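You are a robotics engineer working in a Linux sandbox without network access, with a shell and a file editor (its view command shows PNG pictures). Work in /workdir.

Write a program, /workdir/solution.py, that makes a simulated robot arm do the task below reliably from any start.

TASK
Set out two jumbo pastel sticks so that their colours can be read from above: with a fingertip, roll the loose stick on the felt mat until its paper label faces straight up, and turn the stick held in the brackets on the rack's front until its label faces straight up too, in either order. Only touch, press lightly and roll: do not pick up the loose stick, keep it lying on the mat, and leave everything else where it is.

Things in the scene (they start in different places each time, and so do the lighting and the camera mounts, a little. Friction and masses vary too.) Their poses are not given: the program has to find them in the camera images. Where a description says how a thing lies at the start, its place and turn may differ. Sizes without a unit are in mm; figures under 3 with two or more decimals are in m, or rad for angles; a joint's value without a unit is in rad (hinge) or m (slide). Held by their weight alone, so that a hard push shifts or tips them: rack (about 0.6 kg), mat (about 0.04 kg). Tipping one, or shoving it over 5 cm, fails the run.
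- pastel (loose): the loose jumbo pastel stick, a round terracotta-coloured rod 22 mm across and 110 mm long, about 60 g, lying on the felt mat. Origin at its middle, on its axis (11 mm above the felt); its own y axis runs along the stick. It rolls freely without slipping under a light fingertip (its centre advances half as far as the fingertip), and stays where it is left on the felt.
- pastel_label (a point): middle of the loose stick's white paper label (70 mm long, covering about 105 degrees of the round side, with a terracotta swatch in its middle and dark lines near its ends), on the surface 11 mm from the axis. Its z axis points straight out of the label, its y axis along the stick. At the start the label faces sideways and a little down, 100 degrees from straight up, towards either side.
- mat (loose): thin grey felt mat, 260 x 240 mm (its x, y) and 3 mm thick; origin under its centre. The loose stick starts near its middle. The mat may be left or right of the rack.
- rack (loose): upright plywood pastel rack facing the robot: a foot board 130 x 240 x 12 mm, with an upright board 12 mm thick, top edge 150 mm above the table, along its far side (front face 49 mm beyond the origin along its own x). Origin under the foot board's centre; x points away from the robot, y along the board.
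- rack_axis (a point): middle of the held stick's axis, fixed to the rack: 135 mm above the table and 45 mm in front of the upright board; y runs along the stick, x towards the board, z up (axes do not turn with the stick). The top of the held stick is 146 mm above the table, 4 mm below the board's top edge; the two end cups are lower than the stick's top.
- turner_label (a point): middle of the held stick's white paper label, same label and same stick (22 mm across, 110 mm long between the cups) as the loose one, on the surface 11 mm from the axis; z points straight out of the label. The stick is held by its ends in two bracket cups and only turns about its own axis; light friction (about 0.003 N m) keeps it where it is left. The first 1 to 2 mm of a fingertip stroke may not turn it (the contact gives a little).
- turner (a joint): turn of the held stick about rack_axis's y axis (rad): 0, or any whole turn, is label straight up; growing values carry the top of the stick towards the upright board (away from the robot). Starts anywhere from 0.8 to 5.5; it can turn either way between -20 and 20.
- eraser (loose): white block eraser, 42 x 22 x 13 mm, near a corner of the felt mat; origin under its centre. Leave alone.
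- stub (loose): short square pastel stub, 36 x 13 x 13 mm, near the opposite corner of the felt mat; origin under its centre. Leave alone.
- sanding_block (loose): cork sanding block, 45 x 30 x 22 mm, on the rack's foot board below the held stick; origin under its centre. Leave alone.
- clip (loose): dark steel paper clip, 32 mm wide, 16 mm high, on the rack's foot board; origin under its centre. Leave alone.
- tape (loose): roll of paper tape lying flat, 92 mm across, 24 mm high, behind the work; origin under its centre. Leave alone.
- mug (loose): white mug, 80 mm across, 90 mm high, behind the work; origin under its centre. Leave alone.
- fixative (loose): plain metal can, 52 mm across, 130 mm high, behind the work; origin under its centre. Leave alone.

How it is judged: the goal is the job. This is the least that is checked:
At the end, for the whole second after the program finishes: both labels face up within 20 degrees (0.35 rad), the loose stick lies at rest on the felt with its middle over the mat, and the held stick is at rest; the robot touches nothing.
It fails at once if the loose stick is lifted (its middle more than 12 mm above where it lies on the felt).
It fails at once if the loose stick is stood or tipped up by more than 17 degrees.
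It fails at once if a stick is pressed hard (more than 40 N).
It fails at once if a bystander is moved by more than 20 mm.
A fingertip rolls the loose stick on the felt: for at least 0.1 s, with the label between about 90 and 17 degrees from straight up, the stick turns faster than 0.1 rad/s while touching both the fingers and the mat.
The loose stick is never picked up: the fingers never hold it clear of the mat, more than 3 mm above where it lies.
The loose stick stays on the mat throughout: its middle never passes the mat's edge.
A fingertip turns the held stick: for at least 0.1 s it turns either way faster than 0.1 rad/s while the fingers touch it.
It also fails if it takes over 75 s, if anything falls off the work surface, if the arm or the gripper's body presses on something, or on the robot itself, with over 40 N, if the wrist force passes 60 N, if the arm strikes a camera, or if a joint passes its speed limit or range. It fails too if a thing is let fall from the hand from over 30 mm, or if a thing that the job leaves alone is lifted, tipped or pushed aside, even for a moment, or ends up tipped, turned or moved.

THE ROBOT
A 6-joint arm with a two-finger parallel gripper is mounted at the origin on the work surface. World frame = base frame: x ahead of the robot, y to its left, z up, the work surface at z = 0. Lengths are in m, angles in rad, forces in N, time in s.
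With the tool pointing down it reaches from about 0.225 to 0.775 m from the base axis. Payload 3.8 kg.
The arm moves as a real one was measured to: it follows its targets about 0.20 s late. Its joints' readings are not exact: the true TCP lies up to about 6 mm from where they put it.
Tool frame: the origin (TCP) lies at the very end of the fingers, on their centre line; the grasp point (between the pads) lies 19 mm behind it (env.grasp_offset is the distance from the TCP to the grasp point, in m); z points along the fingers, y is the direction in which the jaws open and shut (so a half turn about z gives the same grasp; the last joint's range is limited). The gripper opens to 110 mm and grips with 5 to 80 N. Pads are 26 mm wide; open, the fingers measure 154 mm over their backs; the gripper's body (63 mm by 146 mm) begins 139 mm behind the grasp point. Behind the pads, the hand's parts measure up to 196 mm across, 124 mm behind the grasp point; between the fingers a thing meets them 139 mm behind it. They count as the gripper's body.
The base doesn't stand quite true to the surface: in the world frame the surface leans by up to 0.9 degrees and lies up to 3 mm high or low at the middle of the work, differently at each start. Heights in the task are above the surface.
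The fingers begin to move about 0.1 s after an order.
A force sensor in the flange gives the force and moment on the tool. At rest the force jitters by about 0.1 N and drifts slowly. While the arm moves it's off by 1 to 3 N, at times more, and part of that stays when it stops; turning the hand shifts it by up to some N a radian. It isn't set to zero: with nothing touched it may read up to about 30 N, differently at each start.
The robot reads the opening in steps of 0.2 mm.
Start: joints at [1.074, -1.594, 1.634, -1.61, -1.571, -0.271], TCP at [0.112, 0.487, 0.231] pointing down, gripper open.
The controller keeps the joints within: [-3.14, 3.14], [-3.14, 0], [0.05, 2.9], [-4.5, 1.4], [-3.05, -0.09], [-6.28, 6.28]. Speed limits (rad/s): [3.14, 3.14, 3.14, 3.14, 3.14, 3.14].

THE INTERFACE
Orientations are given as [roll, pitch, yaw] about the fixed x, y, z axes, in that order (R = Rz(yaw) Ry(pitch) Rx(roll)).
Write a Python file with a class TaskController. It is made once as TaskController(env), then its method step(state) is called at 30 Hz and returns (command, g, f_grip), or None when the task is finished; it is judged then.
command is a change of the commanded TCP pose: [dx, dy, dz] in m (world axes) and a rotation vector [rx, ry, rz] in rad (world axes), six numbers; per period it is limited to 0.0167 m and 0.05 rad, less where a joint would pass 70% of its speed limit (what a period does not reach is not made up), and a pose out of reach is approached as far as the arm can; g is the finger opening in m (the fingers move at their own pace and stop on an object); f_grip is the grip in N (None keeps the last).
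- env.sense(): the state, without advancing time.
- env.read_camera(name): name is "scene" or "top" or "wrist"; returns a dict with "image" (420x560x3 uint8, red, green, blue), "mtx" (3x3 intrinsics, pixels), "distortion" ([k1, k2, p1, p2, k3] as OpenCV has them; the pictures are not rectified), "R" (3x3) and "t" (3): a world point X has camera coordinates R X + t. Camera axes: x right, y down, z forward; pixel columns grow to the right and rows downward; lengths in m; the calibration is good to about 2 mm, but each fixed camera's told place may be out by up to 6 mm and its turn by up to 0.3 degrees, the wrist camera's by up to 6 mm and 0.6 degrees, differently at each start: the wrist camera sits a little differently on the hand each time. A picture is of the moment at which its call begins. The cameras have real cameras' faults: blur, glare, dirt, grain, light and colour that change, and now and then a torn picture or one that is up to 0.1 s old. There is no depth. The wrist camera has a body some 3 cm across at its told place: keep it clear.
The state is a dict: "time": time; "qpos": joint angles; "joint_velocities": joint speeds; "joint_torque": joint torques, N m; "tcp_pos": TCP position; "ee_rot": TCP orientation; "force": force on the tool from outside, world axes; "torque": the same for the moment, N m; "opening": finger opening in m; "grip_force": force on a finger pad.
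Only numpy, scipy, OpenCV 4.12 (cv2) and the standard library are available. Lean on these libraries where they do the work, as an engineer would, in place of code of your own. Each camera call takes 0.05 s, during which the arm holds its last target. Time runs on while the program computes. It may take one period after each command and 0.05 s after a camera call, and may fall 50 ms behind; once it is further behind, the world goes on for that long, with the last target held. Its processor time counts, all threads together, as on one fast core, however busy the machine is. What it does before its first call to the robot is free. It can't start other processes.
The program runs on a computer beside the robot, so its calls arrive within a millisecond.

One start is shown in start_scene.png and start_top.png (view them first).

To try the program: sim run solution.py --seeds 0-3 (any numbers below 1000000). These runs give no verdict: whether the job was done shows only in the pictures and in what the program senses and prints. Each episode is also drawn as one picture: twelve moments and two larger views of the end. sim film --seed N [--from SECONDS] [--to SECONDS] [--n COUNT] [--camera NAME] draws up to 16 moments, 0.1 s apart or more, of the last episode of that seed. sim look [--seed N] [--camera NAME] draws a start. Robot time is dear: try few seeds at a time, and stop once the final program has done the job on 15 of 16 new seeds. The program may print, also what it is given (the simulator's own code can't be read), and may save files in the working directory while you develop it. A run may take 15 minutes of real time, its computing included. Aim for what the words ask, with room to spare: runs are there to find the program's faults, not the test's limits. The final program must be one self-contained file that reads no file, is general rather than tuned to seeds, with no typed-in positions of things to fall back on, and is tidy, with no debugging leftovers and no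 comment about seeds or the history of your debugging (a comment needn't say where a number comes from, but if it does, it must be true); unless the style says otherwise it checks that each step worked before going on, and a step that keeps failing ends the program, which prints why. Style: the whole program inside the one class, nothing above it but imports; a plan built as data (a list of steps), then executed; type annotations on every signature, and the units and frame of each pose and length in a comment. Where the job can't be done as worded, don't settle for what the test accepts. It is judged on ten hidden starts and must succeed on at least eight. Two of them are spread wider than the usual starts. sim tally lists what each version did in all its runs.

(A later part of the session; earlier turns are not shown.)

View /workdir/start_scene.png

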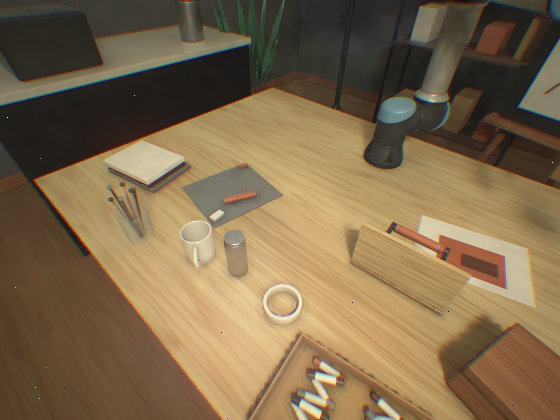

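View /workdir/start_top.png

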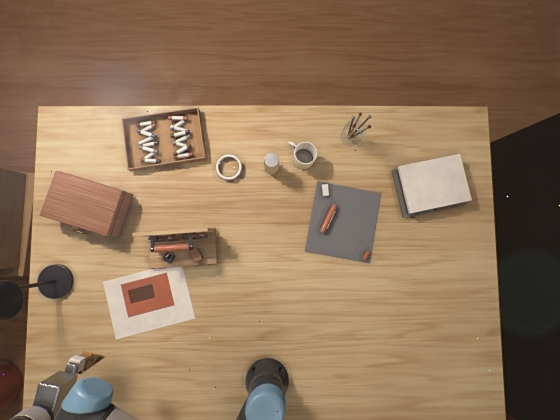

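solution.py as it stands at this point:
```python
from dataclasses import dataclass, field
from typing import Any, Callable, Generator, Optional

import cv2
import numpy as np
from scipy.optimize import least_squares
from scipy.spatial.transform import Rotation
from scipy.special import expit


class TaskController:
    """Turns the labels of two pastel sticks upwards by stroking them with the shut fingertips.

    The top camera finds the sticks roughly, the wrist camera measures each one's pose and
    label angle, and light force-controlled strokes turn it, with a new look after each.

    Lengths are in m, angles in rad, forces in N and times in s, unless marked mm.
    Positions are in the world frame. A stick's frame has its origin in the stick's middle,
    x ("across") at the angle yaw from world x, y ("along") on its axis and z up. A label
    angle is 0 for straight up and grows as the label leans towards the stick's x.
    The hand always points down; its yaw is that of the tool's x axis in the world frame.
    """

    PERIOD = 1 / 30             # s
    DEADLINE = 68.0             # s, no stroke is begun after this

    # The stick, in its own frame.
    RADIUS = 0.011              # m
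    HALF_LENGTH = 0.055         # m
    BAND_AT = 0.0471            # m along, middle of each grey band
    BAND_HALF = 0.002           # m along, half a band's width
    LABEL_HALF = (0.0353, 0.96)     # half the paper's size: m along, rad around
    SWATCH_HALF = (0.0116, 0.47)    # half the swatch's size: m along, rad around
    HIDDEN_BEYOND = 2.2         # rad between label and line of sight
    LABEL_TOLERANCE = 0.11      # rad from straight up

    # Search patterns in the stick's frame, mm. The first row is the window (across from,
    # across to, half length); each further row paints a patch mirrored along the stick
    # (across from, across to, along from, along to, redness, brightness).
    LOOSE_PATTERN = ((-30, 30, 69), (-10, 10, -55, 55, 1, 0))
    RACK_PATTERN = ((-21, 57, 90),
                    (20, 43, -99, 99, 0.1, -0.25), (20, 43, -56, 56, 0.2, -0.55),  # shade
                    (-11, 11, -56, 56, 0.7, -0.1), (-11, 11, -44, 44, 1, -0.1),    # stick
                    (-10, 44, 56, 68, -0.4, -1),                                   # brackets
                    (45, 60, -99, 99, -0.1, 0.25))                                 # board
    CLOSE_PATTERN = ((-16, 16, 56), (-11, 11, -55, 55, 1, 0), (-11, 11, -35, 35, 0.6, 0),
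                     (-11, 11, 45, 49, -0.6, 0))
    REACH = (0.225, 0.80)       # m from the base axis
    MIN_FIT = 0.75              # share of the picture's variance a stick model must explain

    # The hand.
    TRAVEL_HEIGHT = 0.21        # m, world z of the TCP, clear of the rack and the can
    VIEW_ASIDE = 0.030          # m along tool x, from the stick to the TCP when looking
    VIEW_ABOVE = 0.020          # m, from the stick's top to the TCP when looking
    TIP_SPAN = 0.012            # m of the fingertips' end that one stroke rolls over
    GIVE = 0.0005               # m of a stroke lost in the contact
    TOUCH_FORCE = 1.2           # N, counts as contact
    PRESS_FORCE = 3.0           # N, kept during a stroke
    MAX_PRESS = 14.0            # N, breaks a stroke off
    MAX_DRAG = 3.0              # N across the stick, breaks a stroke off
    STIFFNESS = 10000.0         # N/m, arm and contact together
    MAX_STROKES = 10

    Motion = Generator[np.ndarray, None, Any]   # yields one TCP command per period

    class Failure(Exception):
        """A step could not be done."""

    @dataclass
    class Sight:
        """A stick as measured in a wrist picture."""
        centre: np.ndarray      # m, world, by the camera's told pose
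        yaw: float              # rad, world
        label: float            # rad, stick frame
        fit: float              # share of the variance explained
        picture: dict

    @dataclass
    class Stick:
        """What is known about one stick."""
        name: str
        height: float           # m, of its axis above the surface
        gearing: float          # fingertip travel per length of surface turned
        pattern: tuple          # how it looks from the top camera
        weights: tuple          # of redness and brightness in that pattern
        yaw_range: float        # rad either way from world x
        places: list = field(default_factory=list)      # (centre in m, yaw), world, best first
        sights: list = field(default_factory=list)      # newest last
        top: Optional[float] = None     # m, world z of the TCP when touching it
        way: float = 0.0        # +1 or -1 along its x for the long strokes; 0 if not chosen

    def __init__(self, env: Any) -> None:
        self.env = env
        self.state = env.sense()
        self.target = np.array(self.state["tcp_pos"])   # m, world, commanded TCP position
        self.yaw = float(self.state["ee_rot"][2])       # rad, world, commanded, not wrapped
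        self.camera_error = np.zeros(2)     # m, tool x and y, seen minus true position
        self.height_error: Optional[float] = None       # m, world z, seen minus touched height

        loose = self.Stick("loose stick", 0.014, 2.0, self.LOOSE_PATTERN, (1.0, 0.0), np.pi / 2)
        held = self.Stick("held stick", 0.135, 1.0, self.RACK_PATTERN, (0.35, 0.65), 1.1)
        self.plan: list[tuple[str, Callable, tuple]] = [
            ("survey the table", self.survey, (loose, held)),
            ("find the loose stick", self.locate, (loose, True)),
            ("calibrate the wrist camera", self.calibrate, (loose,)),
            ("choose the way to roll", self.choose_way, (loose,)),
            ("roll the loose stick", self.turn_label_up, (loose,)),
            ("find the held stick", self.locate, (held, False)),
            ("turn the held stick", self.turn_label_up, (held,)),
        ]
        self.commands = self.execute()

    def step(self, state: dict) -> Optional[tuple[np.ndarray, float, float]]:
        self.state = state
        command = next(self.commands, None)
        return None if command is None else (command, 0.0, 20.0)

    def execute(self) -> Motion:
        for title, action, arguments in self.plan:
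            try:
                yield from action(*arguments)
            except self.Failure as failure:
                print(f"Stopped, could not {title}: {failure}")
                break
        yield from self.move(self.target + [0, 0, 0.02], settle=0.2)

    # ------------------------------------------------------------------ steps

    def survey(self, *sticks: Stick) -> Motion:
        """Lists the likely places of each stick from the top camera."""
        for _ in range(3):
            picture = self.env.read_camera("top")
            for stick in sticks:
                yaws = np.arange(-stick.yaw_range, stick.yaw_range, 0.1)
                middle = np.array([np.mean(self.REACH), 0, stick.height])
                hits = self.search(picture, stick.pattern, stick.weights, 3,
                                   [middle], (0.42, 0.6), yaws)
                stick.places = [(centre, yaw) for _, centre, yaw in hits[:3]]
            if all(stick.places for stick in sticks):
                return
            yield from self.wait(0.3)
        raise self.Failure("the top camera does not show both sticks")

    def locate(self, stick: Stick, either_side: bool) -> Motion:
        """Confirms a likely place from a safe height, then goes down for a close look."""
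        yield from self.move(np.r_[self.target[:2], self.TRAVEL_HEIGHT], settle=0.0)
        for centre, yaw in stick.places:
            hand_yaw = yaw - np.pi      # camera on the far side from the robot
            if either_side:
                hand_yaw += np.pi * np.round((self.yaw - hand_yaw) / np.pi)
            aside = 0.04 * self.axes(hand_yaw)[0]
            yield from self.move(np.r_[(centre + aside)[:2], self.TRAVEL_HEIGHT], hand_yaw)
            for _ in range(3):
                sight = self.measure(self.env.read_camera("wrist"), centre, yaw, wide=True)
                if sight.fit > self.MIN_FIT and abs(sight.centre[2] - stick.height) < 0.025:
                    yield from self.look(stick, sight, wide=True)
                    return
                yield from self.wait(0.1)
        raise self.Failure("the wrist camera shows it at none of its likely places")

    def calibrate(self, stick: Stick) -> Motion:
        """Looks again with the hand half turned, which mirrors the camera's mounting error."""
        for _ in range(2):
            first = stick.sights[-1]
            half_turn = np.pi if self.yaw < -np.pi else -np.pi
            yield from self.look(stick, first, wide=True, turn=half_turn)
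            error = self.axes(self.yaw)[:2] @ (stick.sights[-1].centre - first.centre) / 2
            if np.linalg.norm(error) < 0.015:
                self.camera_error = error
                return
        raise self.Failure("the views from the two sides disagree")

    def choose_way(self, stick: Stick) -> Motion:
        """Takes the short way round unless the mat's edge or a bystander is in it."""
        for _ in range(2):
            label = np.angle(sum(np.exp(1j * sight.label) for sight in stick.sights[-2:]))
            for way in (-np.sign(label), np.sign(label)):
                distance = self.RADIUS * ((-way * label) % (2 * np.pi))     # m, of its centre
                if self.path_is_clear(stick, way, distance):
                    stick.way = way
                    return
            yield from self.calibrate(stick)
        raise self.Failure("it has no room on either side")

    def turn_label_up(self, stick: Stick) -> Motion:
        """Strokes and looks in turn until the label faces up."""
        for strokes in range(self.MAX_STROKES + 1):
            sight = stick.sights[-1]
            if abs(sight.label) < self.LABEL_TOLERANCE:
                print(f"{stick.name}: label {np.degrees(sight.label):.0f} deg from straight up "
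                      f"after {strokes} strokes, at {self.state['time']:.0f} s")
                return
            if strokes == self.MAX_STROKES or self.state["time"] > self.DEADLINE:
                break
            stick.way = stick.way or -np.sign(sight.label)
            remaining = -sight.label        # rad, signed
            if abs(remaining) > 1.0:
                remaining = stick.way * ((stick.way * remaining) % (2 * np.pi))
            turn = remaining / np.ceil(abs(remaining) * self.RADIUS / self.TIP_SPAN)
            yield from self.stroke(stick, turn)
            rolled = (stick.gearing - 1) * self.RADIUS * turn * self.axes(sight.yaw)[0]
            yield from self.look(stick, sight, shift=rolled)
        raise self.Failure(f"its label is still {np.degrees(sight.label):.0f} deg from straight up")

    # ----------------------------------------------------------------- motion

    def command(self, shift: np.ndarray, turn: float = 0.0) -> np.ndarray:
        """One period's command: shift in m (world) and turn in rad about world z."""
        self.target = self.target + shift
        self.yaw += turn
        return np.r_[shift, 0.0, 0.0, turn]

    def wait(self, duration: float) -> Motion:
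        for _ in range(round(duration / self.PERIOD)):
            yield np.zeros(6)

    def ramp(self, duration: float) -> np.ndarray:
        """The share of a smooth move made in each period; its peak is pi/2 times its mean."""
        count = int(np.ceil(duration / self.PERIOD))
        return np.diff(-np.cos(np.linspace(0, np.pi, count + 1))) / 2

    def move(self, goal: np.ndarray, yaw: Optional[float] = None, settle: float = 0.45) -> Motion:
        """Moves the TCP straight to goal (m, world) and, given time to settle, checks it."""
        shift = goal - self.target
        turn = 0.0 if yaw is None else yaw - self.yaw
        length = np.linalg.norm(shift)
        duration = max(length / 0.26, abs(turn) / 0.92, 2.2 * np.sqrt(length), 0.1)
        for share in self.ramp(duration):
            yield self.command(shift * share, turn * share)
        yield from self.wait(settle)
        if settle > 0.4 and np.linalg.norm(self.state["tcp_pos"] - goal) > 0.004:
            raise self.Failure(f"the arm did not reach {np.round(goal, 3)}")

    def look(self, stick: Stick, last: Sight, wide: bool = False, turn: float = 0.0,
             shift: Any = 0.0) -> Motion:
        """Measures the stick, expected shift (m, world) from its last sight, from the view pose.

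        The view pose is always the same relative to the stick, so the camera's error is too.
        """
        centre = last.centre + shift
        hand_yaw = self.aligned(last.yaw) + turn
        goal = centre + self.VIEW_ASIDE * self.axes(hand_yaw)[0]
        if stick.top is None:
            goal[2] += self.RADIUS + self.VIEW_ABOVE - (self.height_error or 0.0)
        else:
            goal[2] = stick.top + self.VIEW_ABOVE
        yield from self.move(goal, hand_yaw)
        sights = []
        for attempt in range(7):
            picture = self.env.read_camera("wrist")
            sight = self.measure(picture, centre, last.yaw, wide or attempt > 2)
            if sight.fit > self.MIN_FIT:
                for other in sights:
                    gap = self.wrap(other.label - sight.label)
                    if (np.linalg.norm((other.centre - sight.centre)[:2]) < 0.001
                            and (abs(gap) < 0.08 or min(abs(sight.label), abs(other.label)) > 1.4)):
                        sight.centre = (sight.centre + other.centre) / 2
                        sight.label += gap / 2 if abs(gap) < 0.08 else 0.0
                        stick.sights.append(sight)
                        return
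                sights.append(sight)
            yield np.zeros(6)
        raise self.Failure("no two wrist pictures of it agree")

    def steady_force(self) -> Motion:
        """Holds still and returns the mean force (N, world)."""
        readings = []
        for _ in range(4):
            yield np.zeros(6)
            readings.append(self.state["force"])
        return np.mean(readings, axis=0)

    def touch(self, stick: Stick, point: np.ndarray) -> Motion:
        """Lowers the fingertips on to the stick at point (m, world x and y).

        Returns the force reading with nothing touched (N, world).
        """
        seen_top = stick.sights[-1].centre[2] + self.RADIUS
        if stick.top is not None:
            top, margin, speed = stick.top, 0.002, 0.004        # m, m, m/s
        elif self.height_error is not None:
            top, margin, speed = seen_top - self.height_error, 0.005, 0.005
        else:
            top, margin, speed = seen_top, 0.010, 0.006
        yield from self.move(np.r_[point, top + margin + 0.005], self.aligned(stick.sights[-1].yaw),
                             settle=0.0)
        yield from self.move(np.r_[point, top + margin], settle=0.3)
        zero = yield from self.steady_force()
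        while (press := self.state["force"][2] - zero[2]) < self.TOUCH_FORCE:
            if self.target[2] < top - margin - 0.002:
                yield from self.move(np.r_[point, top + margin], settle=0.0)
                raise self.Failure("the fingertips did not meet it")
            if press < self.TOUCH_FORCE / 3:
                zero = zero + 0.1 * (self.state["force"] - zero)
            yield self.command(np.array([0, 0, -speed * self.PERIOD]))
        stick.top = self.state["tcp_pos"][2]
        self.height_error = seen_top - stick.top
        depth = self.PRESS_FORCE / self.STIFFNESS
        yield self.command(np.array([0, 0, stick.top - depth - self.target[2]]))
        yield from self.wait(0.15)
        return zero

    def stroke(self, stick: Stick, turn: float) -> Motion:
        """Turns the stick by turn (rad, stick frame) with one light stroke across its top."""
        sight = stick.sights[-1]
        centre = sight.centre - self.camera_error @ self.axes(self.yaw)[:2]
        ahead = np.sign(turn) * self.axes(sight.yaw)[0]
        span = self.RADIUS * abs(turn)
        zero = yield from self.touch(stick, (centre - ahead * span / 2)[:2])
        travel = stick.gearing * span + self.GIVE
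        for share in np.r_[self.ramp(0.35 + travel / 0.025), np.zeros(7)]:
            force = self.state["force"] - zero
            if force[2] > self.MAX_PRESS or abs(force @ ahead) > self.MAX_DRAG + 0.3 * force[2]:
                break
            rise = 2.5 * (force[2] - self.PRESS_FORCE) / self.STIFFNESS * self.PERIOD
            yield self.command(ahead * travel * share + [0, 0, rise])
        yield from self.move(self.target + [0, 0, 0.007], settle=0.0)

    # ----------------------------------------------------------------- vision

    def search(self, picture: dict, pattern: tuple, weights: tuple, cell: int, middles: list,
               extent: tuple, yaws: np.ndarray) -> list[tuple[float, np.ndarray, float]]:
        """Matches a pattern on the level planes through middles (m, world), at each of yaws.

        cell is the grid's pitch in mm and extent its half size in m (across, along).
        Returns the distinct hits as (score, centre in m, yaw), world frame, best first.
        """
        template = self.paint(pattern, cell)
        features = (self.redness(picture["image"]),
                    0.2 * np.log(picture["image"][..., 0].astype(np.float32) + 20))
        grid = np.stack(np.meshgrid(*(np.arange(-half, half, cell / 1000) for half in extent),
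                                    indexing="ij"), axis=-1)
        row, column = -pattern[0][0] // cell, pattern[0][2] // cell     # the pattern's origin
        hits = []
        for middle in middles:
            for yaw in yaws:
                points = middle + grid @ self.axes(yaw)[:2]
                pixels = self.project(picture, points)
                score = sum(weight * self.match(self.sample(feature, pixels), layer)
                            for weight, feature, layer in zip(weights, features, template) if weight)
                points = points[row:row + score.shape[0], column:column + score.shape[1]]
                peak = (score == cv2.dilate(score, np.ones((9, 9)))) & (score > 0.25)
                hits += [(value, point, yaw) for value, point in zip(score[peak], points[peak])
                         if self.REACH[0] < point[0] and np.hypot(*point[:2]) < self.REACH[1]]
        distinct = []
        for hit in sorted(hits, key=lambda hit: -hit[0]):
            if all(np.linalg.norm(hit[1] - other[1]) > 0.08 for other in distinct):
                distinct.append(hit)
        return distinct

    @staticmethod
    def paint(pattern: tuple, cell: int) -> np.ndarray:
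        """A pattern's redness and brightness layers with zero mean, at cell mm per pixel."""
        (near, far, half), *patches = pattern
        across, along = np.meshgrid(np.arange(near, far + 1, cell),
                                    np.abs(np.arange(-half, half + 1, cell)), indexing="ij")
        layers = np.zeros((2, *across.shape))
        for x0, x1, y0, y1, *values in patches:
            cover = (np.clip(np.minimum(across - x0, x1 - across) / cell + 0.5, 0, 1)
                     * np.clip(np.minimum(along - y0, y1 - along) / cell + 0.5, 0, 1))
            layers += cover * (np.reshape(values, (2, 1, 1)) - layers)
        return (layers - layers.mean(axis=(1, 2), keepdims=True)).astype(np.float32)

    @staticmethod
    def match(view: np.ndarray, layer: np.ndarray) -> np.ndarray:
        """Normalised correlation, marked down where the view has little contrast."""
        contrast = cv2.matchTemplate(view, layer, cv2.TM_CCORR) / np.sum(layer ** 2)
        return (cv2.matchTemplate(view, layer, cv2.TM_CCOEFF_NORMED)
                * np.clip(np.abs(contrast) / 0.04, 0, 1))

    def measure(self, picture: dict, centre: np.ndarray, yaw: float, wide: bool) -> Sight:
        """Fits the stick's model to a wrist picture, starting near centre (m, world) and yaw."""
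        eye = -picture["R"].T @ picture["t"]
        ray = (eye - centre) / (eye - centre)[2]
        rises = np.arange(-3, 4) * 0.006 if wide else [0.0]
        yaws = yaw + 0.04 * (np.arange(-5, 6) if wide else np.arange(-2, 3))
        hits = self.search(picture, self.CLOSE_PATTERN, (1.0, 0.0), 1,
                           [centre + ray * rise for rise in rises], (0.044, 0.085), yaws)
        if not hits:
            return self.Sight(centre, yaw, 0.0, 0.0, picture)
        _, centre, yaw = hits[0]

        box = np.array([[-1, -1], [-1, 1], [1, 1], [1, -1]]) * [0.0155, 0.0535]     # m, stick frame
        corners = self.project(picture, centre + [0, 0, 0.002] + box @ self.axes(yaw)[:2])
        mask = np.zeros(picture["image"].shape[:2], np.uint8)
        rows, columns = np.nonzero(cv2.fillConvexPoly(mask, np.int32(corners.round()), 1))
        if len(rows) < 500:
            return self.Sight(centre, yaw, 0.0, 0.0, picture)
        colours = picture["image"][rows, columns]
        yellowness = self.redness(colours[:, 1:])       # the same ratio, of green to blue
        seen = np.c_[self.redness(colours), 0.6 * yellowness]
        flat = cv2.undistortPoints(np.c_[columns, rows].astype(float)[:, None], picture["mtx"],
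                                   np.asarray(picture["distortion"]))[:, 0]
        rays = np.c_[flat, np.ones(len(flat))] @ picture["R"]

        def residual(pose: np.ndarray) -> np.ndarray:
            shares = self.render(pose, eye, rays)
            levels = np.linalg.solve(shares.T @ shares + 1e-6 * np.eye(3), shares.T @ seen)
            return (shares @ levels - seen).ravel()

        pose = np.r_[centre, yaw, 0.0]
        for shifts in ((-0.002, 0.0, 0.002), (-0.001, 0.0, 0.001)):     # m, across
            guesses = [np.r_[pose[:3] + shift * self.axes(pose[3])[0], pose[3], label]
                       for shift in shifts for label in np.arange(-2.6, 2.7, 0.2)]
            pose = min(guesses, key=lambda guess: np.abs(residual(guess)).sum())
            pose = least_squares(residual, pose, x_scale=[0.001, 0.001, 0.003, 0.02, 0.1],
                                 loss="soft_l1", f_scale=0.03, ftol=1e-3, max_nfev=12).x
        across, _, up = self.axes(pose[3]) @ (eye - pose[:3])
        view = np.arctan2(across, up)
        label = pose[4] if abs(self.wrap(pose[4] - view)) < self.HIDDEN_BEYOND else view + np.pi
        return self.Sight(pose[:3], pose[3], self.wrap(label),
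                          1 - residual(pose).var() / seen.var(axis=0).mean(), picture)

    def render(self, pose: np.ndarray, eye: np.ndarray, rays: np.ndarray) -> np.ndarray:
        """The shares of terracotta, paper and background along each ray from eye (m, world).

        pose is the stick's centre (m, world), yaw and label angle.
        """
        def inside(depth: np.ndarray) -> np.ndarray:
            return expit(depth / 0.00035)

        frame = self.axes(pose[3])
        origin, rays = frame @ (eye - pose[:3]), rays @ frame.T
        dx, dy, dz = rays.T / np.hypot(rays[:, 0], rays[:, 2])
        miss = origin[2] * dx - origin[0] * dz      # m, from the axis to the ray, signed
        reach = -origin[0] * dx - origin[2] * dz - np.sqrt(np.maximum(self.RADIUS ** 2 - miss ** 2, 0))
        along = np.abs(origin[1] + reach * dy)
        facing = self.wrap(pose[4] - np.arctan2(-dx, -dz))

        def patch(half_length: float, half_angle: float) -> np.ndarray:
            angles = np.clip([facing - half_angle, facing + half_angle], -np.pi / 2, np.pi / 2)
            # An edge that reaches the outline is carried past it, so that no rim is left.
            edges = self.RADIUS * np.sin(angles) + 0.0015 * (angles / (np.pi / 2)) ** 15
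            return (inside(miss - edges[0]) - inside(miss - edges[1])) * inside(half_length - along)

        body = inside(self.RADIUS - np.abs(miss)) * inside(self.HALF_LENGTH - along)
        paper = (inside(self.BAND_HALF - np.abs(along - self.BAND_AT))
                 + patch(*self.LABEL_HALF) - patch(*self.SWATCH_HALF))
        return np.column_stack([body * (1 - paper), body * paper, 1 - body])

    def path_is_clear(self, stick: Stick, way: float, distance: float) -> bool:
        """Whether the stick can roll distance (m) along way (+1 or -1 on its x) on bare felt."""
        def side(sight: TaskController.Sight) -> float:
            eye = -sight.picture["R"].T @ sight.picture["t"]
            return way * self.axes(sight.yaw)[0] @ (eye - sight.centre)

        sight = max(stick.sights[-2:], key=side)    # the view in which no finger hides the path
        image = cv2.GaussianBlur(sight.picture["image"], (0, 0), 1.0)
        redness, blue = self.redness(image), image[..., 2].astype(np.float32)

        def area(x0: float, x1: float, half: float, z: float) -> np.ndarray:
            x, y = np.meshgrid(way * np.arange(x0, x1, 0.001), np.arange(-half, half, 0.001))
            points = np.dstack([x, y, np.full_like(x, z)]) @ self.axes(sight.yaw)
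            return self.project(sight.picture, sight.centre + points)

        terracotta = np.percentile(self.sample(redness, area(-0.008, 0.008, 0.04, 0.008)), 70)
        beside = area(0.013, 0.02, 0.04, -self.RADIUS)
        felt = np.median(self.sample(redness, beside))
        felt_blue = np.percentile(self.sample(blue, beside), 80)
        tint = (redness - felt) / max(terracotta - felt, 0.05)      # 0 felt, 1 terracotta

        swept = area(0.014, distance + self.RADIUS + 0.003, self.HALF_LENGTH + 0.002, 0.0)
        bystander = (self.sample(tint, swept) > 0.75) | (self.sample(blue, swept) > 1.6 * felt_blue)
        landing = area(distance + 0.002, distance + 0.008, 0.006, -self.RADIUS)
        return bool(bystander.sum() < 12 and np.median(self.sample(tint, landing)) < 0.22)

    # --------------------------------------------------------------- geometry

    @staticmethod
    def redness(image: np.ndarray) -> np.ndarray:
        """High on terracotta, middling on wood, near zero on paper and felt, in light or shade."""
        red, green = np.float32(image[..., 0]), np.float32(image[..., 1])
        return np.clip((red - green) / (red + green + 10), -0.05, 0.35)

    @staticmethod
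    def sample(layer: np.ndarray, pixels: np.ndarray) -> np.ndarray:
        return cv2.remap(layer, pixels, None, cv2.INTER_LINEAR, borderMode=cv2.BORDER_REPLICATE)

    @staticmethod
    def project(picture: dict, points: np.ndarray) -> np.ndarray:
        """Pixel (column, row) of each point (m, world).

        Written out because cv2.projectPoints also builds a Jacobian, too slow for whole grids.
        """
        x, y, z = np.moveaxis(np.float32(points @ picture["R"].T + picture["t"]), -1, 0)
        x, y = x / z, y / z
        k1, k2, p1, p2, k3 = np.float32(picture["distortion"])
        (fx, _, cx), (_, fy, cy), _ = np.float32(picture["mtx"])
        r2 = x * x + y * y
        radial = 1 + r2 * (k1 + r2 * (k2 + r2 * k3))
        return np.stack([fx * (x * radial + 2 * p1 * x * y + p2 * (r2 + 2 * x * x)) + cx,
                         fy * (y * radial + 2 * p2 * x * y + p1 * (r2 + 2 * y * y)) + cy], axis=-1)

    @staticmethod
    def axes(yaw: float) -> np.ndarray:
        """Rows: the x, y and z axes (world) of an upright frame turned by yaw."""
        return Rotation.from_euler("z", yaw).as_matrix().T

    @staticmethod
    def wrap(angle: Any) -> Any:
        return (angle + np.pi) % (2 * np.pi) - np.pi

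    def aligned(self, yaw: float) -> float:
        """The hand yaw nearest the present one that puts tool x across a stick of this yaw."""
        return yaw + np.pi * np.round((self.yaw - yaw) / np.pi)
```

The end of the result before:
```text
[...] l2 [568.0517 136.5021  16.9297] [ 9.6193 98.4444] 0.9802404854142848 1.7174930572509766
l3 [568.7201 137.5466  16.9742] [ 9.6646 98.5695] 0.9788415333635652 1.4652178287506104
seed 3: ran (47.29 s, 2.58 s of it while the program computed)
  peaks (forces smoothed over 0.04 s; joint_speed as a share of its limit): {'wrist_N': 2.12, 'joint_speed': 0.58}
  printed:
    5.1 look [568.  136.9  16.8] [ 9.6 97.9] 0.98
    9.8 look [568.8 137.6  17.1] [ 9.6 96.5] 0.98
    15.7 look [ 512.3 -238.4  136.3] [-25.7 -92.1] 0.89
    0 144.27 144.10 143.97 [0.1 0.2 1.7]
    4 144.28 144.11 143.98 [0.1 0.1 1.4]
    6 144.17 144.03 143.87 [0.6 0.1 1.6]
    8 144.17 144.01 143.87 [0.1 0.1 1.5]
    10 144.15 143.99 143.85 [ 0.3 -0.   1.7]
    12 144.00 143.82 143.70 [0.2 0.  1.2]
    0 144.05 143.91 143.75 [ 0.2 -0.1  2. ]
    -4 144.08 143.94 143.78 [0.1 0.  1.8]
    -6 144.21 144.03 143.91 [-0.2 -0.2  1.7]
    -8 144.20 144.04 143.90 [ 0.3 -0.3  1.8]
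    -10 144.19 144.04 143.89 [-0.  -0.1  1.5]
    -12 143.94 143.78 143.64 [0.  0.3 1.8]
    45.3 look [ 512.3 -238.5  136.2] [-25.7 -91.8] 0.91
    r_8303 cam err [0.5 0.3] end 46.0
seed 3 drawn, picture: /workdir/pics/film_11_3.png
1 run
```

```bash
cd /workdir; sed -i 's/TIP_SPAN = 0.012 /TIP_SPAN = 0.016 /; s/STIFFNESS = 10000.0 /STIFFNESS = 4000.0  /; s/stick.top, 0.002, 0.004 /stick.top, 0.002, 0.005 /' solution.py; cat solution.py dev_tail.py > dev.py; sim run dev.py --seeds 0-2
```

```text
seed 0: ran (46.09 s, 5.34 s of it while the program computed)
  peaks (forces smoothed over 0.04 s; joint_speed as a share of its limit): {'wrist_N': 3.48, 'joint_speed': 0.59}
  printed:
    6.0 look [ 520.9 -191.7   19.5] [  -4.9 -101.2] 0.98
    10.7 look [ 528.9 -189.2   19.4] [  -5.1 -100.5] 0.97
         stroke 50 top 28.63 herr 1.7 Fz 2.0 2.7 3.3 drag -1.1 0.3 n=43
    17.1 look [ 539.2 -190.    19.6] [ -5.  -46.9] 0.95
         stroke 47 top 28.69 herr 1.9 Fz 2.2 2.8 3.3 drag -1.2 0.2 n=41
    21.8 look [ 549.  -190.9   19.5] [-5.1  3.8] 0.94
    loose stick: label 4 deg from straight up after 2 strokes, at 22 s
    28.4 look [535.2 321.6 145.7] [  -5.2 -169.1] 0.89
         stroke 56 top 154.61 herr 2.0 Fz 2.2 2.5 2.9 drag -1.0 -0.1 n=33
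    33.5 look [535.  321.7 145.9] [ -5.1 -96.9] 0.92
         stroke 48 top 154.39 herr 2.5 Fz 2.0 2.7 3.2 drag -1.0 -0.0 n=31
       lowfit 0.47
       lowfit 0.47
       lowfit 0.47
    39.0 look [535.1 321.6 146. ] [ -5.  -45.5] 0.91
         stroke 46 top 154.47 herr 2.5 Fz 2.0 2.7 3.1 drag -0.8 -0.2 n=30
       lowfit 0.00
       lowfit 0.00
       lowfit 0.11
    44.0 look [535.3 321.6 145.8] [-5.1  4.6] 0.85
    held stick: label 5 deg from straight up after 3 strokes, at 44 s
    r_7877 cam err [3.9 1.6] end 44.8
seed 1: ran (72.26 s, 7.97 s of it while the program computed)
  peaks (forces smoothed over 0.04 s; joint_speed as a share of its limit): {'wrist_N': 3.38, 'joint_speed': 0.66}
  printed:
    4.8 look [481.  252.6  18.1] [-12.3 -99.8] 0.95
    9.5 look [476.7 261.4  18.4] [-12.4 -97.8] 0.94
         stroke 49 top 28.41 herr 1.0 Fz 1.5 2.4 3.4 drag -0.9 0.2 n=42
    15.7 look [486.3 259.4  18.5] [-12.2 -48.4] 0.89
         stroke 48 top 28.11 herr 1.4 Fz 2.2 2.7 3.2 drag -0.9 0.3 n=42
       lowfit 0.80
       lowfit 0.80
    20.6 look [495.1 257.5  18.2] [-11.8  10.8] 0.80
         stroke -11 top 28.02 herr 1.2 Fz 2.3 2.8 3.1 drag -0.2 0.6 n=25
       lowfit 0.84
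       lowfit 0.84
    24.8 look [493.7 257.8  18.5] [-12.3  -7.2] 0.84
         stroke 7 top 28.04 herr 1.4 Fz 2.5 2.7 3.1 drag -0.5 0.1 n=23
       lowfit 0.84
       lowfit 0.78
       lowfit 0.78
    29.3 look [494.2 257.7  18. ] [-12.2   7.4] 0.78
         stroke -7 top 28.08 herr 0.9 Fz 2.1 2.6 3.0 drag -0.4 0.2 n=23
       lowfit 0.85
       lowfit 0.84
    33.4 look [493.8 257.8  18.6] [-12.3  -7. ] 0.84
         stroke 7 top 27.97 herr 1.6 Fz 2.5 2.8 3.2 drag -0.7 -0.2 n=23
       lowfit 0.84
       lowfit 0.77
       lowfit 0.78
    37.9 look [494.2 257.7  18. ] [-12.1   8. ] 0.78
         stroke -8 top 28.15 herr 0.8 Fz 2.0 2.4 2.8 drag -0.2 0.6 n=23
       lowfit 0.85
       lowfit 0.83
    42.0 look [493.6 257.8  18.5] [-12.3  -7.4] 0.83
         stroke 7 top 28.17 herr 1.4 Fz 1.9 2.4 2.6 drag -0.4 0.3 n=23
       lowfit 0.84
       lowfit 0.77
       lowfit 0.79
    46.5 look [494.3 257.7  18.1] [-12.    8.1] 0.79
         stroke -8 top 28.04 herr 1.1 Fz 2.2 2.6 3.1 drag -0.3 0.4 n=23
       lowfit 0.76
       lowfit 0.84
    50.8 look [493.3 257.9  18.3] [-12.3  -7.4] 0.84
         stroke 7 top 28.07 herr 1.2 Fz 2.4 2.7 3.0 drag -0.5 0.0 n=23
       lowfit 0.79
       lowfit 0.80
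    55.0 look [494.5 257.6  18.1] [-12.    6.2] 0.80
    loose stick: label 6 deg from straight up after 10 strokes, at 55 s
       lowfit 0.81
       lowfit 0.81
       lowfit 0.81
    59.9 look [ 649.6 -147.9  138.2] [  16.2 -169.1] 0.81
         stroke 56 top 147.96 herr 1.3 Fz 2.4 2.8 3.2 drag -0.8 0.1 n=33
    65.1 look [ 649.6 -147.9  138.2] [ 16.3 -78.4] 0.86
         stroke 78 top 148.05 herr 1.2 Fz 2.2 2.8 3.5 drag -1.2 0.2 n=38
       lowfit 0.00
       lowfit 0.00
       lowfit 0.00
       lowfit 0.85
    70.1 look [ 650.  -147.8  138.2] [16.5  6.7] 0.85
    Stopped, could not turn the held stick: its label is still 7 deg from straight up
    r_10051 cam err [ 3.1 -3.9] end 71.0
seed 2: ran (40.71 s, 4.26 s of it while the program computed)
  peaks (forces smoothed over 0.04 s; joint_speed as a share of its limit): {'wrist_N': 3.28, 'joint_speed': 0.46}
  printed:
    6.5 look [ 635.3 -268.2   13. ] [ 5.3 99.9] 0.98
    11.0 look [ 644.7 -263.    13.3] [ 5.1 97.8] 0.95
         stroke -49 top 25.15 herr -0.9 Fz 2.2 2.7 3.3 drag -0.6 0.8 n=42
    17.0 look [ 634.8 -264.    13.2] [ 5.1 48.4] 0.95
         stroke -48 top 25.07 herr -0.9 Fz 1.8 2.4 2.9 drag -0.6 0.6 n=42
    21.9 look [ 624.7 -265.1   12.9] [ 5.2 -3.5] 0.92
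    loose stick: label -3 deg from straight up after 2 strokes, at 22 s
    28.3 look [663.4 176.2 139.4] [ -8.6 -65.9] 0.88
         stroke 66 top 150.99 herr -0.6 Fz 2.1 2.5 2.9 drag -1.0 0.1 n=35
       lowfit 0.00
       lowfit 0.00
       lowfit 0.00
    34.0 look [663.8 176.2 139.2] [-8.6  7.1] 0.86
         stroke -7 top 150.90 herr -0.7 Fz 2.3 2.6 2.8 drag -0.5 0.4 n=21
       lowfit 0.00
       lowfit 0.00
       lowfit 0.00
    38.5 look [663.6 176.3 139.3] [-8.6 -0.8] 0.87
    held stick: label -1 deg from straight up after 2 strokes, at 39 s
    r_10337 cam err [4.9 2.1] end 39.4
seed 0 drawn, picture: /workdir/pics/film_14_0.png
seed 1 drawn, picture: /workdir/pics/film_14_1.png
seed 2 drawn, picture: /workdir/pics/film_14_2.png
3 run
```

```bash
cd /workdir; cat > v4.py <<'E'
import numpy as np,pickle,cv2,sys
from solution import TaskController as T
s=T.__new__(T)
def panel(pic,c,y,lab):
    u,v=s.project(pic,c).astype(int);im=pic['image'][v-24:v+24,u-90:u+90]
    U,V=np.meshgrid(np.arange(u-90,u+90),np.arange(v-24,v+24))
    f=cv2.undistortPoints(np.c_[U.ravel(),V.ravel()].astype(float)[:,None],pic['mtx'],np.asarray(pic['distortion']))[:,0]
    sh=s.render(np.r_[c,y,lab],-pic['R'].T@pic['t'],np.c_[f,np.ones(len(f))]@pic['R'])
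    g=lambda x:np.dstack([np.clip(x*700+40,0,255)]*3).astype('u1')
    return np.hstack([im[...,::-1],g(s.redness(im)),g((sh@[.22,0,.03]).reshape(U.shape))])
if __name__=='__main__':
  V=[]
  for n,idx in (('r_10051',(5,7,9,11,13,-1,-8)),('r_7877',(7,-1)),('r_10337',(-1,))):
    log,M=pickle.load(open(f'd/{n}.pkl','rb'))
    for i in idx:
        m=M[i];V.append(panel(m[0],*m[4:7]));print(n,i,np.degrees(m[6]),m[7])
  cv2.imwrite('m.png',cv2.resize(np.vstack(V),None,fx=3,fy=3,interpolation=cv2.INTER_CUBIC))
E
python3 v4.py
```

View /workdir/m.png

```text
r_10051 5 -48.529978168982154 0.8951550881525612
r_10051 7 10.358774974261713 0.7965575247695053
r_10051 9 -7.215788576788498 0.8380176203860026
r_10051 11 2.2366245608605113 0.8404067945613509
r_10051 13 7.955576969562428 0.784776074995358
r_10051 -1 6.674009350582484 0.8510746232095165
r_10051 -8 -169.11833249134114 0.8085508352112439
r_7877 7 3.7056224484525004 0.938205820080716
r_7877 -1 4.602996281150076 0.8541674159447669
r_10337 -1 -0.7931592041694222 0.8653654805688961
```

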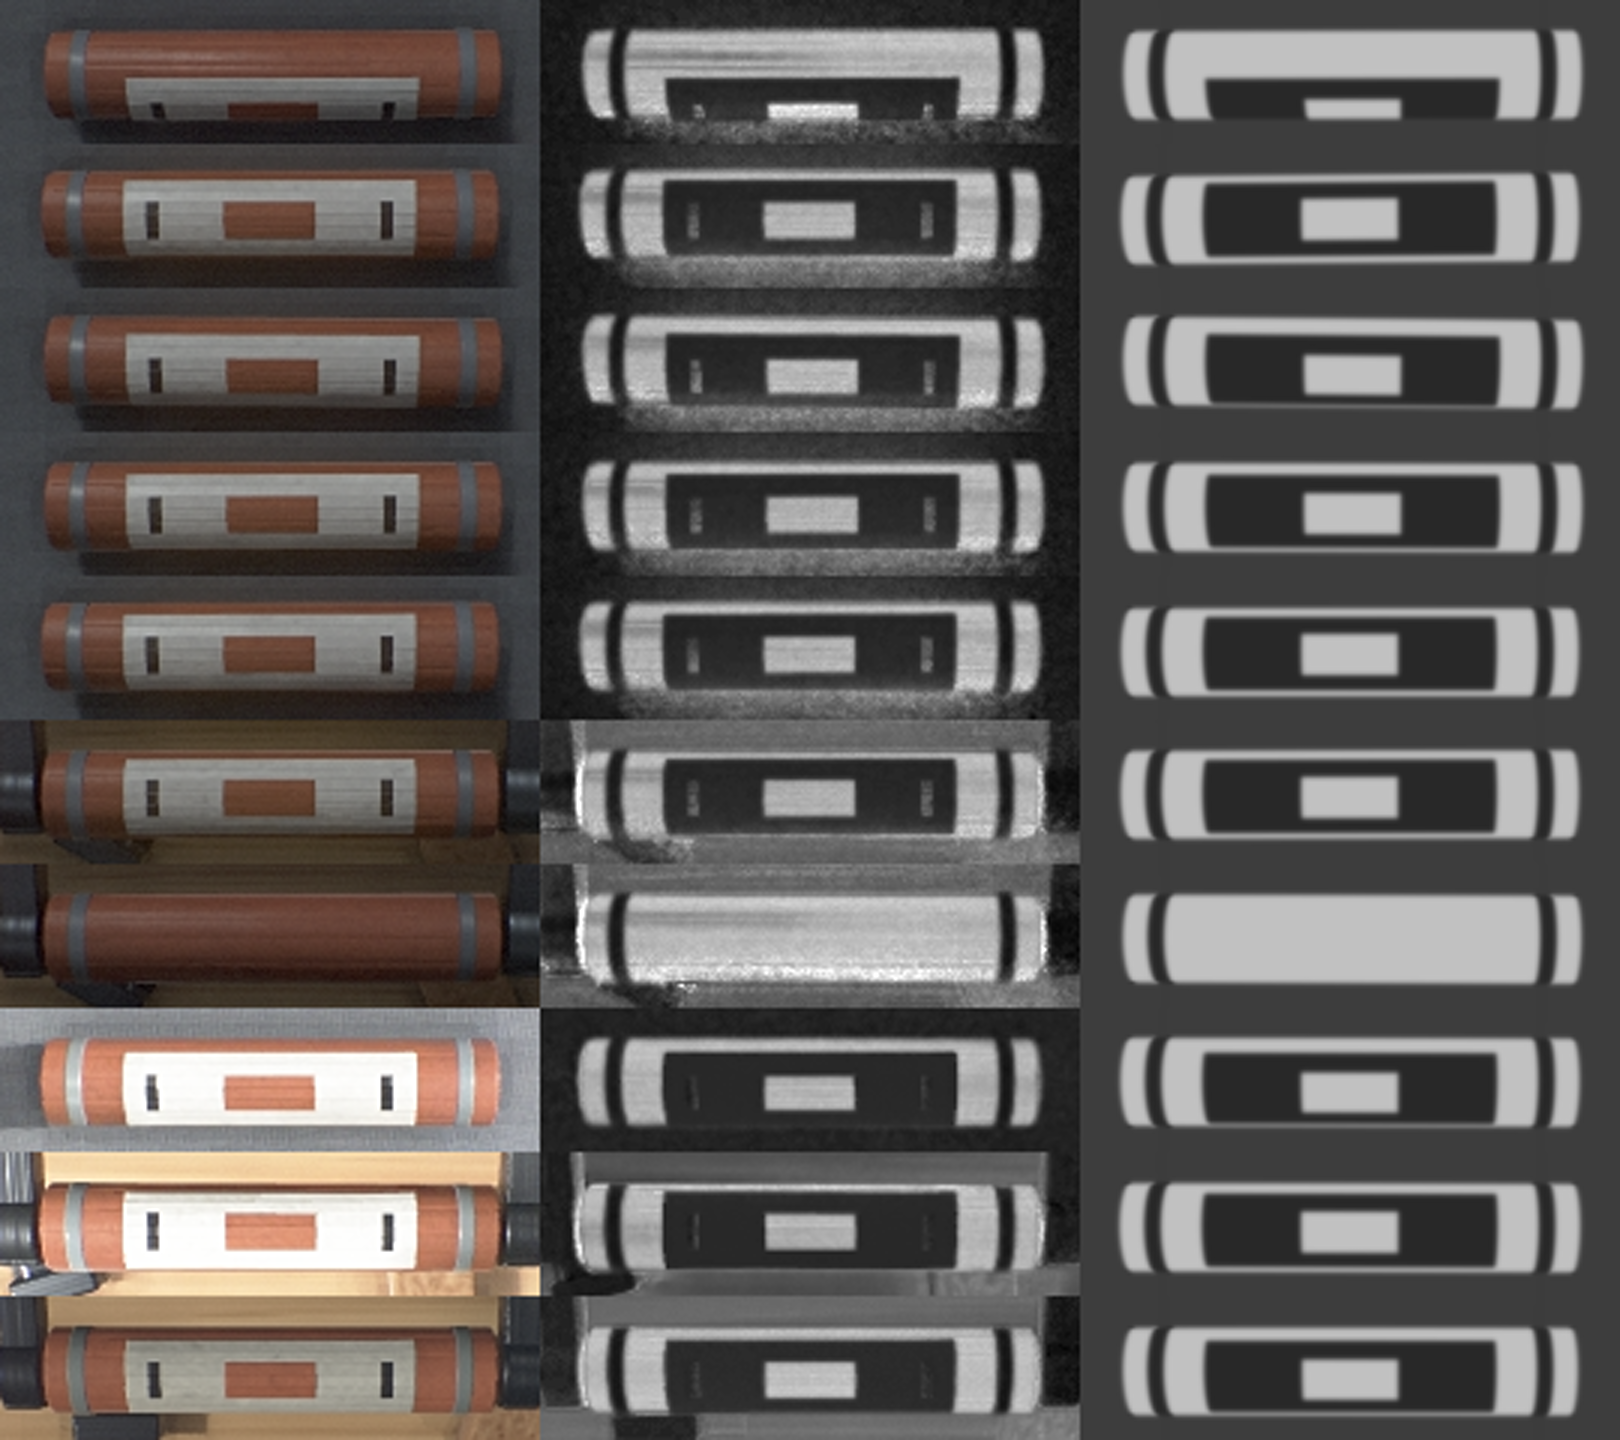

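```bash
cd /workdir; python3 - <<'E'
s=open('solution.py').read()
def rep(a,b):
    global s
    assert s.count(a)==1,a
    s=s.replace(a,b)
rep('''    CLOSE_PATTERN = ((-16, 16, 56), (-11, 11, -55, 55, 1, 0), (-11, 11, -35, 35, 0.6, 0),
                     (-11, 11, 45, 49, -0.6, 0))
''','''    BARE_PATTERN = ((-16, 16, 56), (-11, 11, -55, 55, 1, 0), (-11, 11, 45, 49, -0.4, 0))
    LABEL_PATTERNS = (BARE_PATTERN + ((-9, 9, -35, 35, -0.4, 0), (-4, 4, -11, 11, 1, 0)),
                      BARE_PATTERN + ((1, 11, -35, 35, -0.4, 0),),
                      BARE_PATTERN + ((-11, -1, -35, 35, -0.4, 0),))
''')
rep("self.search(picture, stick.pattern, stick.weights","self.search(picture, [stick.pattern], stick.weights")
rep("def search(self, picture: dict, pattern: tuple,","def search(self, picture: dict, patterns: list,")
rep('"""Matches a pattern on the level planes through middles (m, world), at each of yaws.','"""Matches patterns of one window on level planes through middles (m, world), at all yaws.')
rep("template = self.paint(pattern, cell)","templates = [self.paint(pattern, cell) for pattern in patterns]")
rep("row, column = -pattern[0][0] // cell, pattern[0][2] // cell     # the pattern's origin","near, _, half_length = patterns[0][0]\n        row, column = -near // cell, half_length // cell    # the stick's middle in the window")
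rep('''                score = sum(weight * self.match(self.sample(feature, pixels), layer)
                            for weight, feature, layer in zip(weights, features, template) if weight)
''','''                views = [self.sample(feature, pixels) for feature in features]
                score = np.max([sum(weight * self.match(view, layer)
                                    for weight, view, layer in zip(weights, views, template) if weight)
                                for template in templates], axis=0)
''')
rep('''        rises = np.arange(-3, 4) * 0.006 if wide else [0.0]
        yaws = yaw + 0.04 * (np.arange(-5, 6) if wide else np.arange(-2, 3))
        hits = self.search(picture, self.CLOSE_PATTERN, (1.0, 0.0), 1,
''','''        rises = np.arange(-2, 3) * 0.009 if wide else [0.0]
        yaws = yaw + 0.05 * (np.arange(-4, 5) if wide else np.arange(-1, 2))
        hits = self.search(picture, [self.BARE_PATTERN, *self.LABEL_PATTERNS], (1.0, 0.0), 1,
''')
a=s.index("        def residual(pose");b=s.index("        across, _, up =")
s=s[:a]+'''        light = colours[:, :2].sum(axis=1, keepdims=True) + 1.0
        trust = np.minimum(light / np.percentile(light, 60), 1) ** 1.5     # shadows have false hues

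        def residual(pose: np.ndarray, stride: int = 1) -> np.ndarray:
            shares = self.render(pose, eye, rays[::stride]) * trust[::stride]
            wanted = seen[::stride] * trust[::stride]
            levels = np.linalg.solve(shares.T @ shares + 1e-6 * np.eye(3), shares.T @ wanted)
            return (shares @ levels - wanted).ravel()

        pose = np.r_[centre, yaw, 0.0]
        for shifts in ((-0.002, 0.0, 0.002), (-0.001, 0.0, 0.001)):     # m, across
            guesses = [np.r_[pose[:3] + shift * self.axes(pose[3])[0], pose[3], label]
                       for shift in shifts for label in np.arange(-2.6, 2.7, 0.2)]
            pose = min(guesses, key=lambda guess: np.abs(residual(guess, 5)).sum())
            pose = least_squares(residual, pose, x_scale=[0.001, 0.001, 0.003, 0.02, 0.1],
                                 loss="soft_l1", f_scale=0.03, ftol=1e-4, max_nfev=15).x
        spread = (seen - np.average(seen, axis=0, weights=trust[:, 0] ** 2)) * trust
        fit = 1 - np.sum(residual(pose) ** 2) / np.sum(spread ** 2)
'''+s[b:]
rep('''        return self.Sight(pose[:3], pose[3], self.wrap(label),
                          1 - residual(pose).var() / seen.var(axis=0).mean(), picture)''','''        return self.Sight(pose[:3], pose[3], self.wrap(label), fit, picture)''')
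rep("SWATCH_HALF = (0.0116, 0.47) ","SWATCH_HALF = (0.011, 0.40)  ")
rep("    GIVE = 0.0005               # m of a stroke lost in the contact\n","    GIVE = 0.0003               # m of a stroke lost in the contact\n    SINK = 0.0005               # m by which pressing shortens the rolling radius\n")
rep("travel = stick.gearing * span + self.GIVE","travel = (stick.gearing * self.RADIUS - self.SINK) * abs(turn) + self.GIVE")
open('solution.py','w').write(s)
E
cat > t2.py <<'E'
import numpy as np,pickle,time,sys
from solution import TaskController as T
np.set_printoptions(precision=1,suppress=True,linewidth=150)
s=T.__new__(T)
for n in sys.argv[1:]:
    log,M=pickle.load(open(f'd/{n}.pkl','rb'));print(n)
    for m in M:
        t=time.time();g=s.measure(*m[:4])
        print('%.1f'%m[8],int(m[3]),g.centre*1e3,np.degrees([g.yaw,g.label]),'%.2f | was %.1f %.2f  t %.2f'%(g.fit,np.degrees(m[6]),m[7],time.time()-t))
E
cat > t3.py <<'E'
import numpy as np,pickle
from solution import TaskController as T
s=T.__new__(T)
D=[pickle.load(open(f'd/{n}.pkl','rb'))[1][i] for n,i in (('r_7877',7),('r_10337',7),('r_10337',-1),('r_7877',-1),('r_10051',7))]
def ev():return np.array([s.measure(m[0],m[4],m[5],False).fit for m in D])
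for k,vals in (('LABEL_HALF',[(.0353,a) for a in (.92,.96,1.0,1.04)]+[(.0348,.96),(.0358,.96)]),('SWATCH_HALF',[(.011,a) for a in (.36,.40,.44)]+[(.0105,.4),(.0115,.4)])):
    for v in vals:
        setattr(s,k,v);print(k,v,ev().round(3))
    delattr(s,k)
E
export OMP_NUM_THREADS=1; python3 t3.py > o3 & python3 t2.py r_10051 > o1 & python3 t2.py r_7877 r_10337; wait; cat o1 o3
```

```text
r_7877
4.1 1 [ 520.7 -191.3   19.1] [  -5.2 -101.3] 0.98 | was -102.3 0.97  t 0.78
5.7 1 [ 521.  -191.7   19.5] [  -5.  -102.5] 0.98 | was -101.1 0.98  t 1.09
6.0 1 [ 521.  -191.7   19.5] [  -5.  -102.3] 0.98 | was -101.2 0.98  t 1.11
10.3 1 [ 528.9 -189.2   19.4] [  -5.1 -100.5] 0.98 | was -100.6 0.97  t 1.23
10.7 1 [ 528.9 -189.2   19.4] [  -5.1 -100.2] 0.98 | was -100.4 0.97  t 1.16
16.8 0 [ 539.1 -190.    19.7] [ -5.  -46.5] 0.97 | was -46.9 0.95  t 0.65
17.1 0 [ 539.1 -190.    19.8] [ -5.  -46.5] 0.97 | was -46.9 0.95  t 0.66
21.5 0 [ 548.9 -190.9   19.8] [-5.1  3.6] 0.97 | was 3.7 0.94  t 0.71
21.8 0 [ 548.9 -190.9   19.8] [-5.1  3.3] 0.96 | was 3.8 0.94  t 0.76
26.8 1 [535.1 321.9 145.3] [  -5.2 -171. ] 0.94 | was -171.0 0.92  t 0.90
28.0 1 [535.1 321.6 145.6] [  -5.2 -169.1] 0.92 | was -169.1 0.89  t 0.96
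28.4 1 [535.1 321.6 145.6] [  -5.1 -169.1] 0.92 | was -169.1 0.89  t 1.05
33.3 0 [534.9 321.7 145.8] [ -5.  -95.7] 0.94 | was -96.4 0.92  t 0.72
33.5 0 [534.8 321.7 145.9] [ -5.  -95.8] 0.94 | was -97.4 0.92  t 0.72
37.8 0 [534.9 321.7 146. ] [ -5.  -43.9] 0.94 | was 66.9 0.47  t 0.76
38.0 0 [534.9 321.7 146. ] [ -5.  -44.1] 0.94 | was 67.3 0.47  t 0.89
38.3 0 [534.9 321.7 146. ] [ -5.  -44.1] 0.94 | was 67.3 0.47  t 0.94
38.6 1 [534.9 321.7 146. ] [ -5.  -44.2] 0.94 | was -45.6 0.91  t 1.25
39.0 1 [534.9 321.7 146. ] [ -5.  -44.2] 0.94 | was -45.5 0.91  t 1.16
43.1 0 [535.3 321.6 146.1] [-5.   5.6] 0.91 | was 0.0 0.00  t 0.92
43.2 0 [535.3 321.6 146.2] [-5.1  5.3] 0.90 | was 0.0 0.00  t 0.84
43.3 0 [535.3 321.6 146.2] [-5.1  5.3] 0.89 | was -69.6 0.11  t 0.85
43.6 1 [535.3 321.6 146.1] [-5.1  5.5] 0.90 | was 4.5 0.85  t 1.12
44.0 1 [535.3 321.6 146.1] [-5.1  5.5] 0.90 | was 4.6 0.85  t 1.10
r_10337
4.6 1 [ 635.3 -270.    12.7] [ 5.4 99.4] 0.98 | was 100.0 0.98  t 0.75
6.2 1 [ 635.3 -268.2   13.1] [ 5.4 99. ] 0.98 | was 99.4 0.98  t 1.29
6.5 1 [ 635.3 -268.2   13.1] [ 5.3 99.8] 0.98 | was 100.3 0.98  t 1.24
10.7 1 [ 644.6 -263.    13.3] [ 5.2 99. ] 0.95 | was 97.7 0.95  t 1.15
11.0 1 [ 644.6 -263.    13.2] [ 5.2 99.2] 0.95 | was 97.9 0.95  t 1.11
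16.7 0 [ 634.8 -264.    13.3] [ 5.3 47.7] 0.96 | was 48.4 0.95  t 0.78
17.0 0 [ 634.8 -264.    13.3] [ 5.2 47.9] 0.96 | was 48.5 0.95  t 0.75
21.6 0 [ 624.6 -265.1   13.2] [ 5.3 -2.6] 0.94 | was -3.2 0.92  t 0.89
21.9 0 [ 624.6 -265.1   13.2] [ 5.3 -2.9] 0.94 | was -3.8 0.92  t 0.88
26.7 1 [663.3 175.8 139.2] [ -8.5 -65. ] 0.95 | was -65.7 0.89  t 0.94
27.9 1 [663.3 176.2 139.3] [ -8.5 -65. ] 0.95 | was -65.8 0.88  t 1.16
28.3 1 [663.3 176.2 139.3] [ -8.5 -65.1] 0.95 | was -65.9 0.88  t 1.19
33.4 0 [663.7 176.2 139.5] [-8.5  6.7] 0.94 | was 0.0 0.00  t 0.78
33.5 0 [663.7 176.2 139.4] [-8.5  7. ] 0.94 | was 0.0 0.00  t 0.83
33.6 0 [663.7 176.2 139.4] [-8.5  7.1] 0.94 | was 0.0 0.00  t 0.77
33.7 1 [663.7 176.2 139.3] [-8.6  7. ] 0.94 | was 7.1 0.86  t 1.16
34.0 1 [663.7 176.2 139.3] [-8.5  7. ] 0.95 | was 7.0 0.86  t 1.14
38.0 0 [663.4 176.3 139.5] [-8.5  0.3] 0.94 | was 0.0 0.00  t 0.64
38.0 0 [663.5 176.3 139.5] [-8.5  0. ] 0.94 | was 0.0 0.00  t 0.54
38.1 0 [663.5 176.3 139.5] [-8.5 -0. ] 0.94 | was 0.0 0.00  t 0.61
38.2 1 [663.5 176.3 139.5] [-8.5 -0.1] 0.94 | was -0.8 0.87  t 1.00
38.5 1 [663.5 176.3 139.5] [-8.5 -0.1] 0.94 | was -0.8 0.87  t 1.02
r_10051
3.0 1 [481.5 251.5  18.1] [-12.2 -96.9] 0.93 | was -96.2 0.87  t 0.84
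4.5 1 [480.9 252.6  18.1] [-12.2 -98.8] 0.96 | was -99.9 0.95  t 1.21
4.8 1 [481.  252.6  18.1] [-12.2 -98.8] 0.96 | was -99.8 0.95  t 1.12
9.1 1 [476.7 261.4  18.4] [-12.3 -97.9] 0.93 | was -97.8 0.95  t 1.07
9.5 1 [476.7 261.4  18.4] [-12.3 -97.8] 0.93 | was -97.8 0.94  t 1.03
15.4 0 [486.4 259.4  18.5] [-12.2 -48.4] 0.94 | was -48.5 0.90  t 0.75
15.7 0 [486.4 259.4  18.5] [-12.2 -48.5] 0.94 | was -48.4 0.89  t 0.76
20.3 0 [496.1 257.3  18.6] [-12.2   4.5] 0.94 | was 10.4 0.80  t 0.72
20.6 0 [496.2 257.3  18.6] [-12.2   4.3] 0.94 | was 11.2 0.80  t 0.85
24.6 0 [493.7 257.8  18.5] [-12.3  -7.4] 0.94 | was -7.2 0.84  t 0.73
24.8 0 [493.8 257.8  18.6] [-12.2  -7.4] 0.94 | was -7.3 0.84  t 0.70
28.7 0 [495.5 257.4  18.7] [-12.3   1.3] 0.94 | was 2.2 0.84  t 0.67
28.9 0 [495.6 257.4  18.6] [-12.2   1.3] 0.94 | was 6.9 0.78  t 0.67
29.3 0 [495.6 257.4  18.6] [-12.2   1.2] 0.94 | was 8.0 0.78  t 0.67
33.2 0 [493.9 257.8  18.6] [-12.2  -7.3] 0.94 | was -7.3 0.85  t 0.82
33.4 0 [493.8 257.8  18.6] [-12.2  -6.9] 0.94 | was -6.7 0.84  t 0.78
37.3 0 [495.5 257.4  18.7] [-12.3   1.5] 0.94 | was 2.6 0.84  t 0.70
37.6 0 [495.6 257.4  18.6] [-12.2   1.5] 0.94 | was 7.4 0.77  t 0.65
37.9 0 [495.6 257.4  18.6] [-12.2   1.3] 0.94 | was 8.6 0.78  t 0.70
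41.8 0 [493.7 257.8  18.6] [-12.2  -7.5] 0.94 | was -7.6 0.85  t 0.83
42.0 0 [493.7 257.8  18.6] [-12.3  -7.1] 0.94 | was -7.1 0.83  t 0.71
45.9 0 [495.5 257.4  18.7] [-12.2   1.3] 0.94 | was 2.1 0.84  t 0.69
46.2 0 [495.6 257.4  18.6] [-12.1   1.3] 0.94 | was 8.2 0.77  t 0.67
46.5 0 [495.6 257.4  18.6] [-12.2   1.3] 0.94 | was 8.0 0.79  t 0.70
50.5 0 [493.7 257.8  18.5] [-12.2  -7.7] 0.94 | was -6.9 0.76  t 0.78
50.8 0 [493.7 257.8  18.6] [-12.2  -7.7] 0.94 | was -7.9 0.84  t 0.80
54.6 0 [495.6 257.4  18.6] [-12.2   0.8] 0.94 | was 6.8 0.79  t 0.70
55.0 0 [495.5 257.4  18.6] [-12.3   1.1] 0.93 | was 5.7 0.80  t 0.73
58.3 1 [ 649.5 -148.2  138.2] [  16.3 -172. ] 0.87 | was -172.0 0.81  t 0.82
59.5 1 [ 649.7 -147.9  138.2] [  16.3 -169.1] 0.89 | was -169.1 0.81  t 0.86
59.9 1 [ 649.6 -148.   138.2] [  16.2 -169.1] 0.88 | was -169.1 0.81  t 0.96
64.8 0 [ 649.7 -147.9  138.3] [ 16.3 -77.9] 0.92 | was -78.1 0.87  t 0.71
65.1 0 [ 649.7 -147.9  138.3] [ 16.3 -78.3] 0.91 | was -78.6 0.86  t 0.73
69.5 0 [ 650.  -147.8  138.2] [16.5  7.1] 0.93 | was 0.0 0.00  t 0.67
69.6 0 [ 650.  -147.8  138.2] [16.5  7. ] 0.94 | was 0.0 0.00  t 0.80
69.7 0 [ 650.  -147.8  138.2] [16.4  6.8] 0.94 | was 0.0 0.00  t 0.65
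69.8 1 [ 649.9 -147.8  138.3] [16.4  6.9] 0.94 | was 6.7 0.85  t 1.11
70.1 1 [ 649.9 -147.8  138.3] [16.4  6.8] 0.94 | was 6.7 0.85  t 1.08
LABEL_HALF (0.0353, 0.92) [0.944 0.913 0.911 0.863 0.915]
LABEL_HALF (0.0353, 0.96) [0.966 0.94  0.937 0.901 0.936]
LABEL_HALF (0.0353, 1.0) [0.975 0.955 0.95  0.922 0.943]
LABEL_HALF (0.0353, 1.04) [0.974 0.961 0.953 0.932 0.941]
LABEL_HALF (0.0348, 0.96) [0.956 0.938 0.934 0.895 0.929]
LABEL_HALF (0.0358, 0.96) [0.959 0.926 0.928 0.891 0.928]
SWATCH_HALF (0.011, 0.36) [0.961 0.923 0.924 0.895 0.927]
SWATCH_HALF (0.011, 0.4) [0.966 0.94  0.937 0.901 0.936]
SWATCH_HALF (0.011, 0.44) [0.957 0.94  0.937 0.893 0.932]
SWATCH_HALF (0.0105, 0.4) [0.966 0.935 0.933 0.902 0.933]
SWATCH_HALF (0.0115, 0.4) [0.958 0.936 0.931 0.889 0.929]
```

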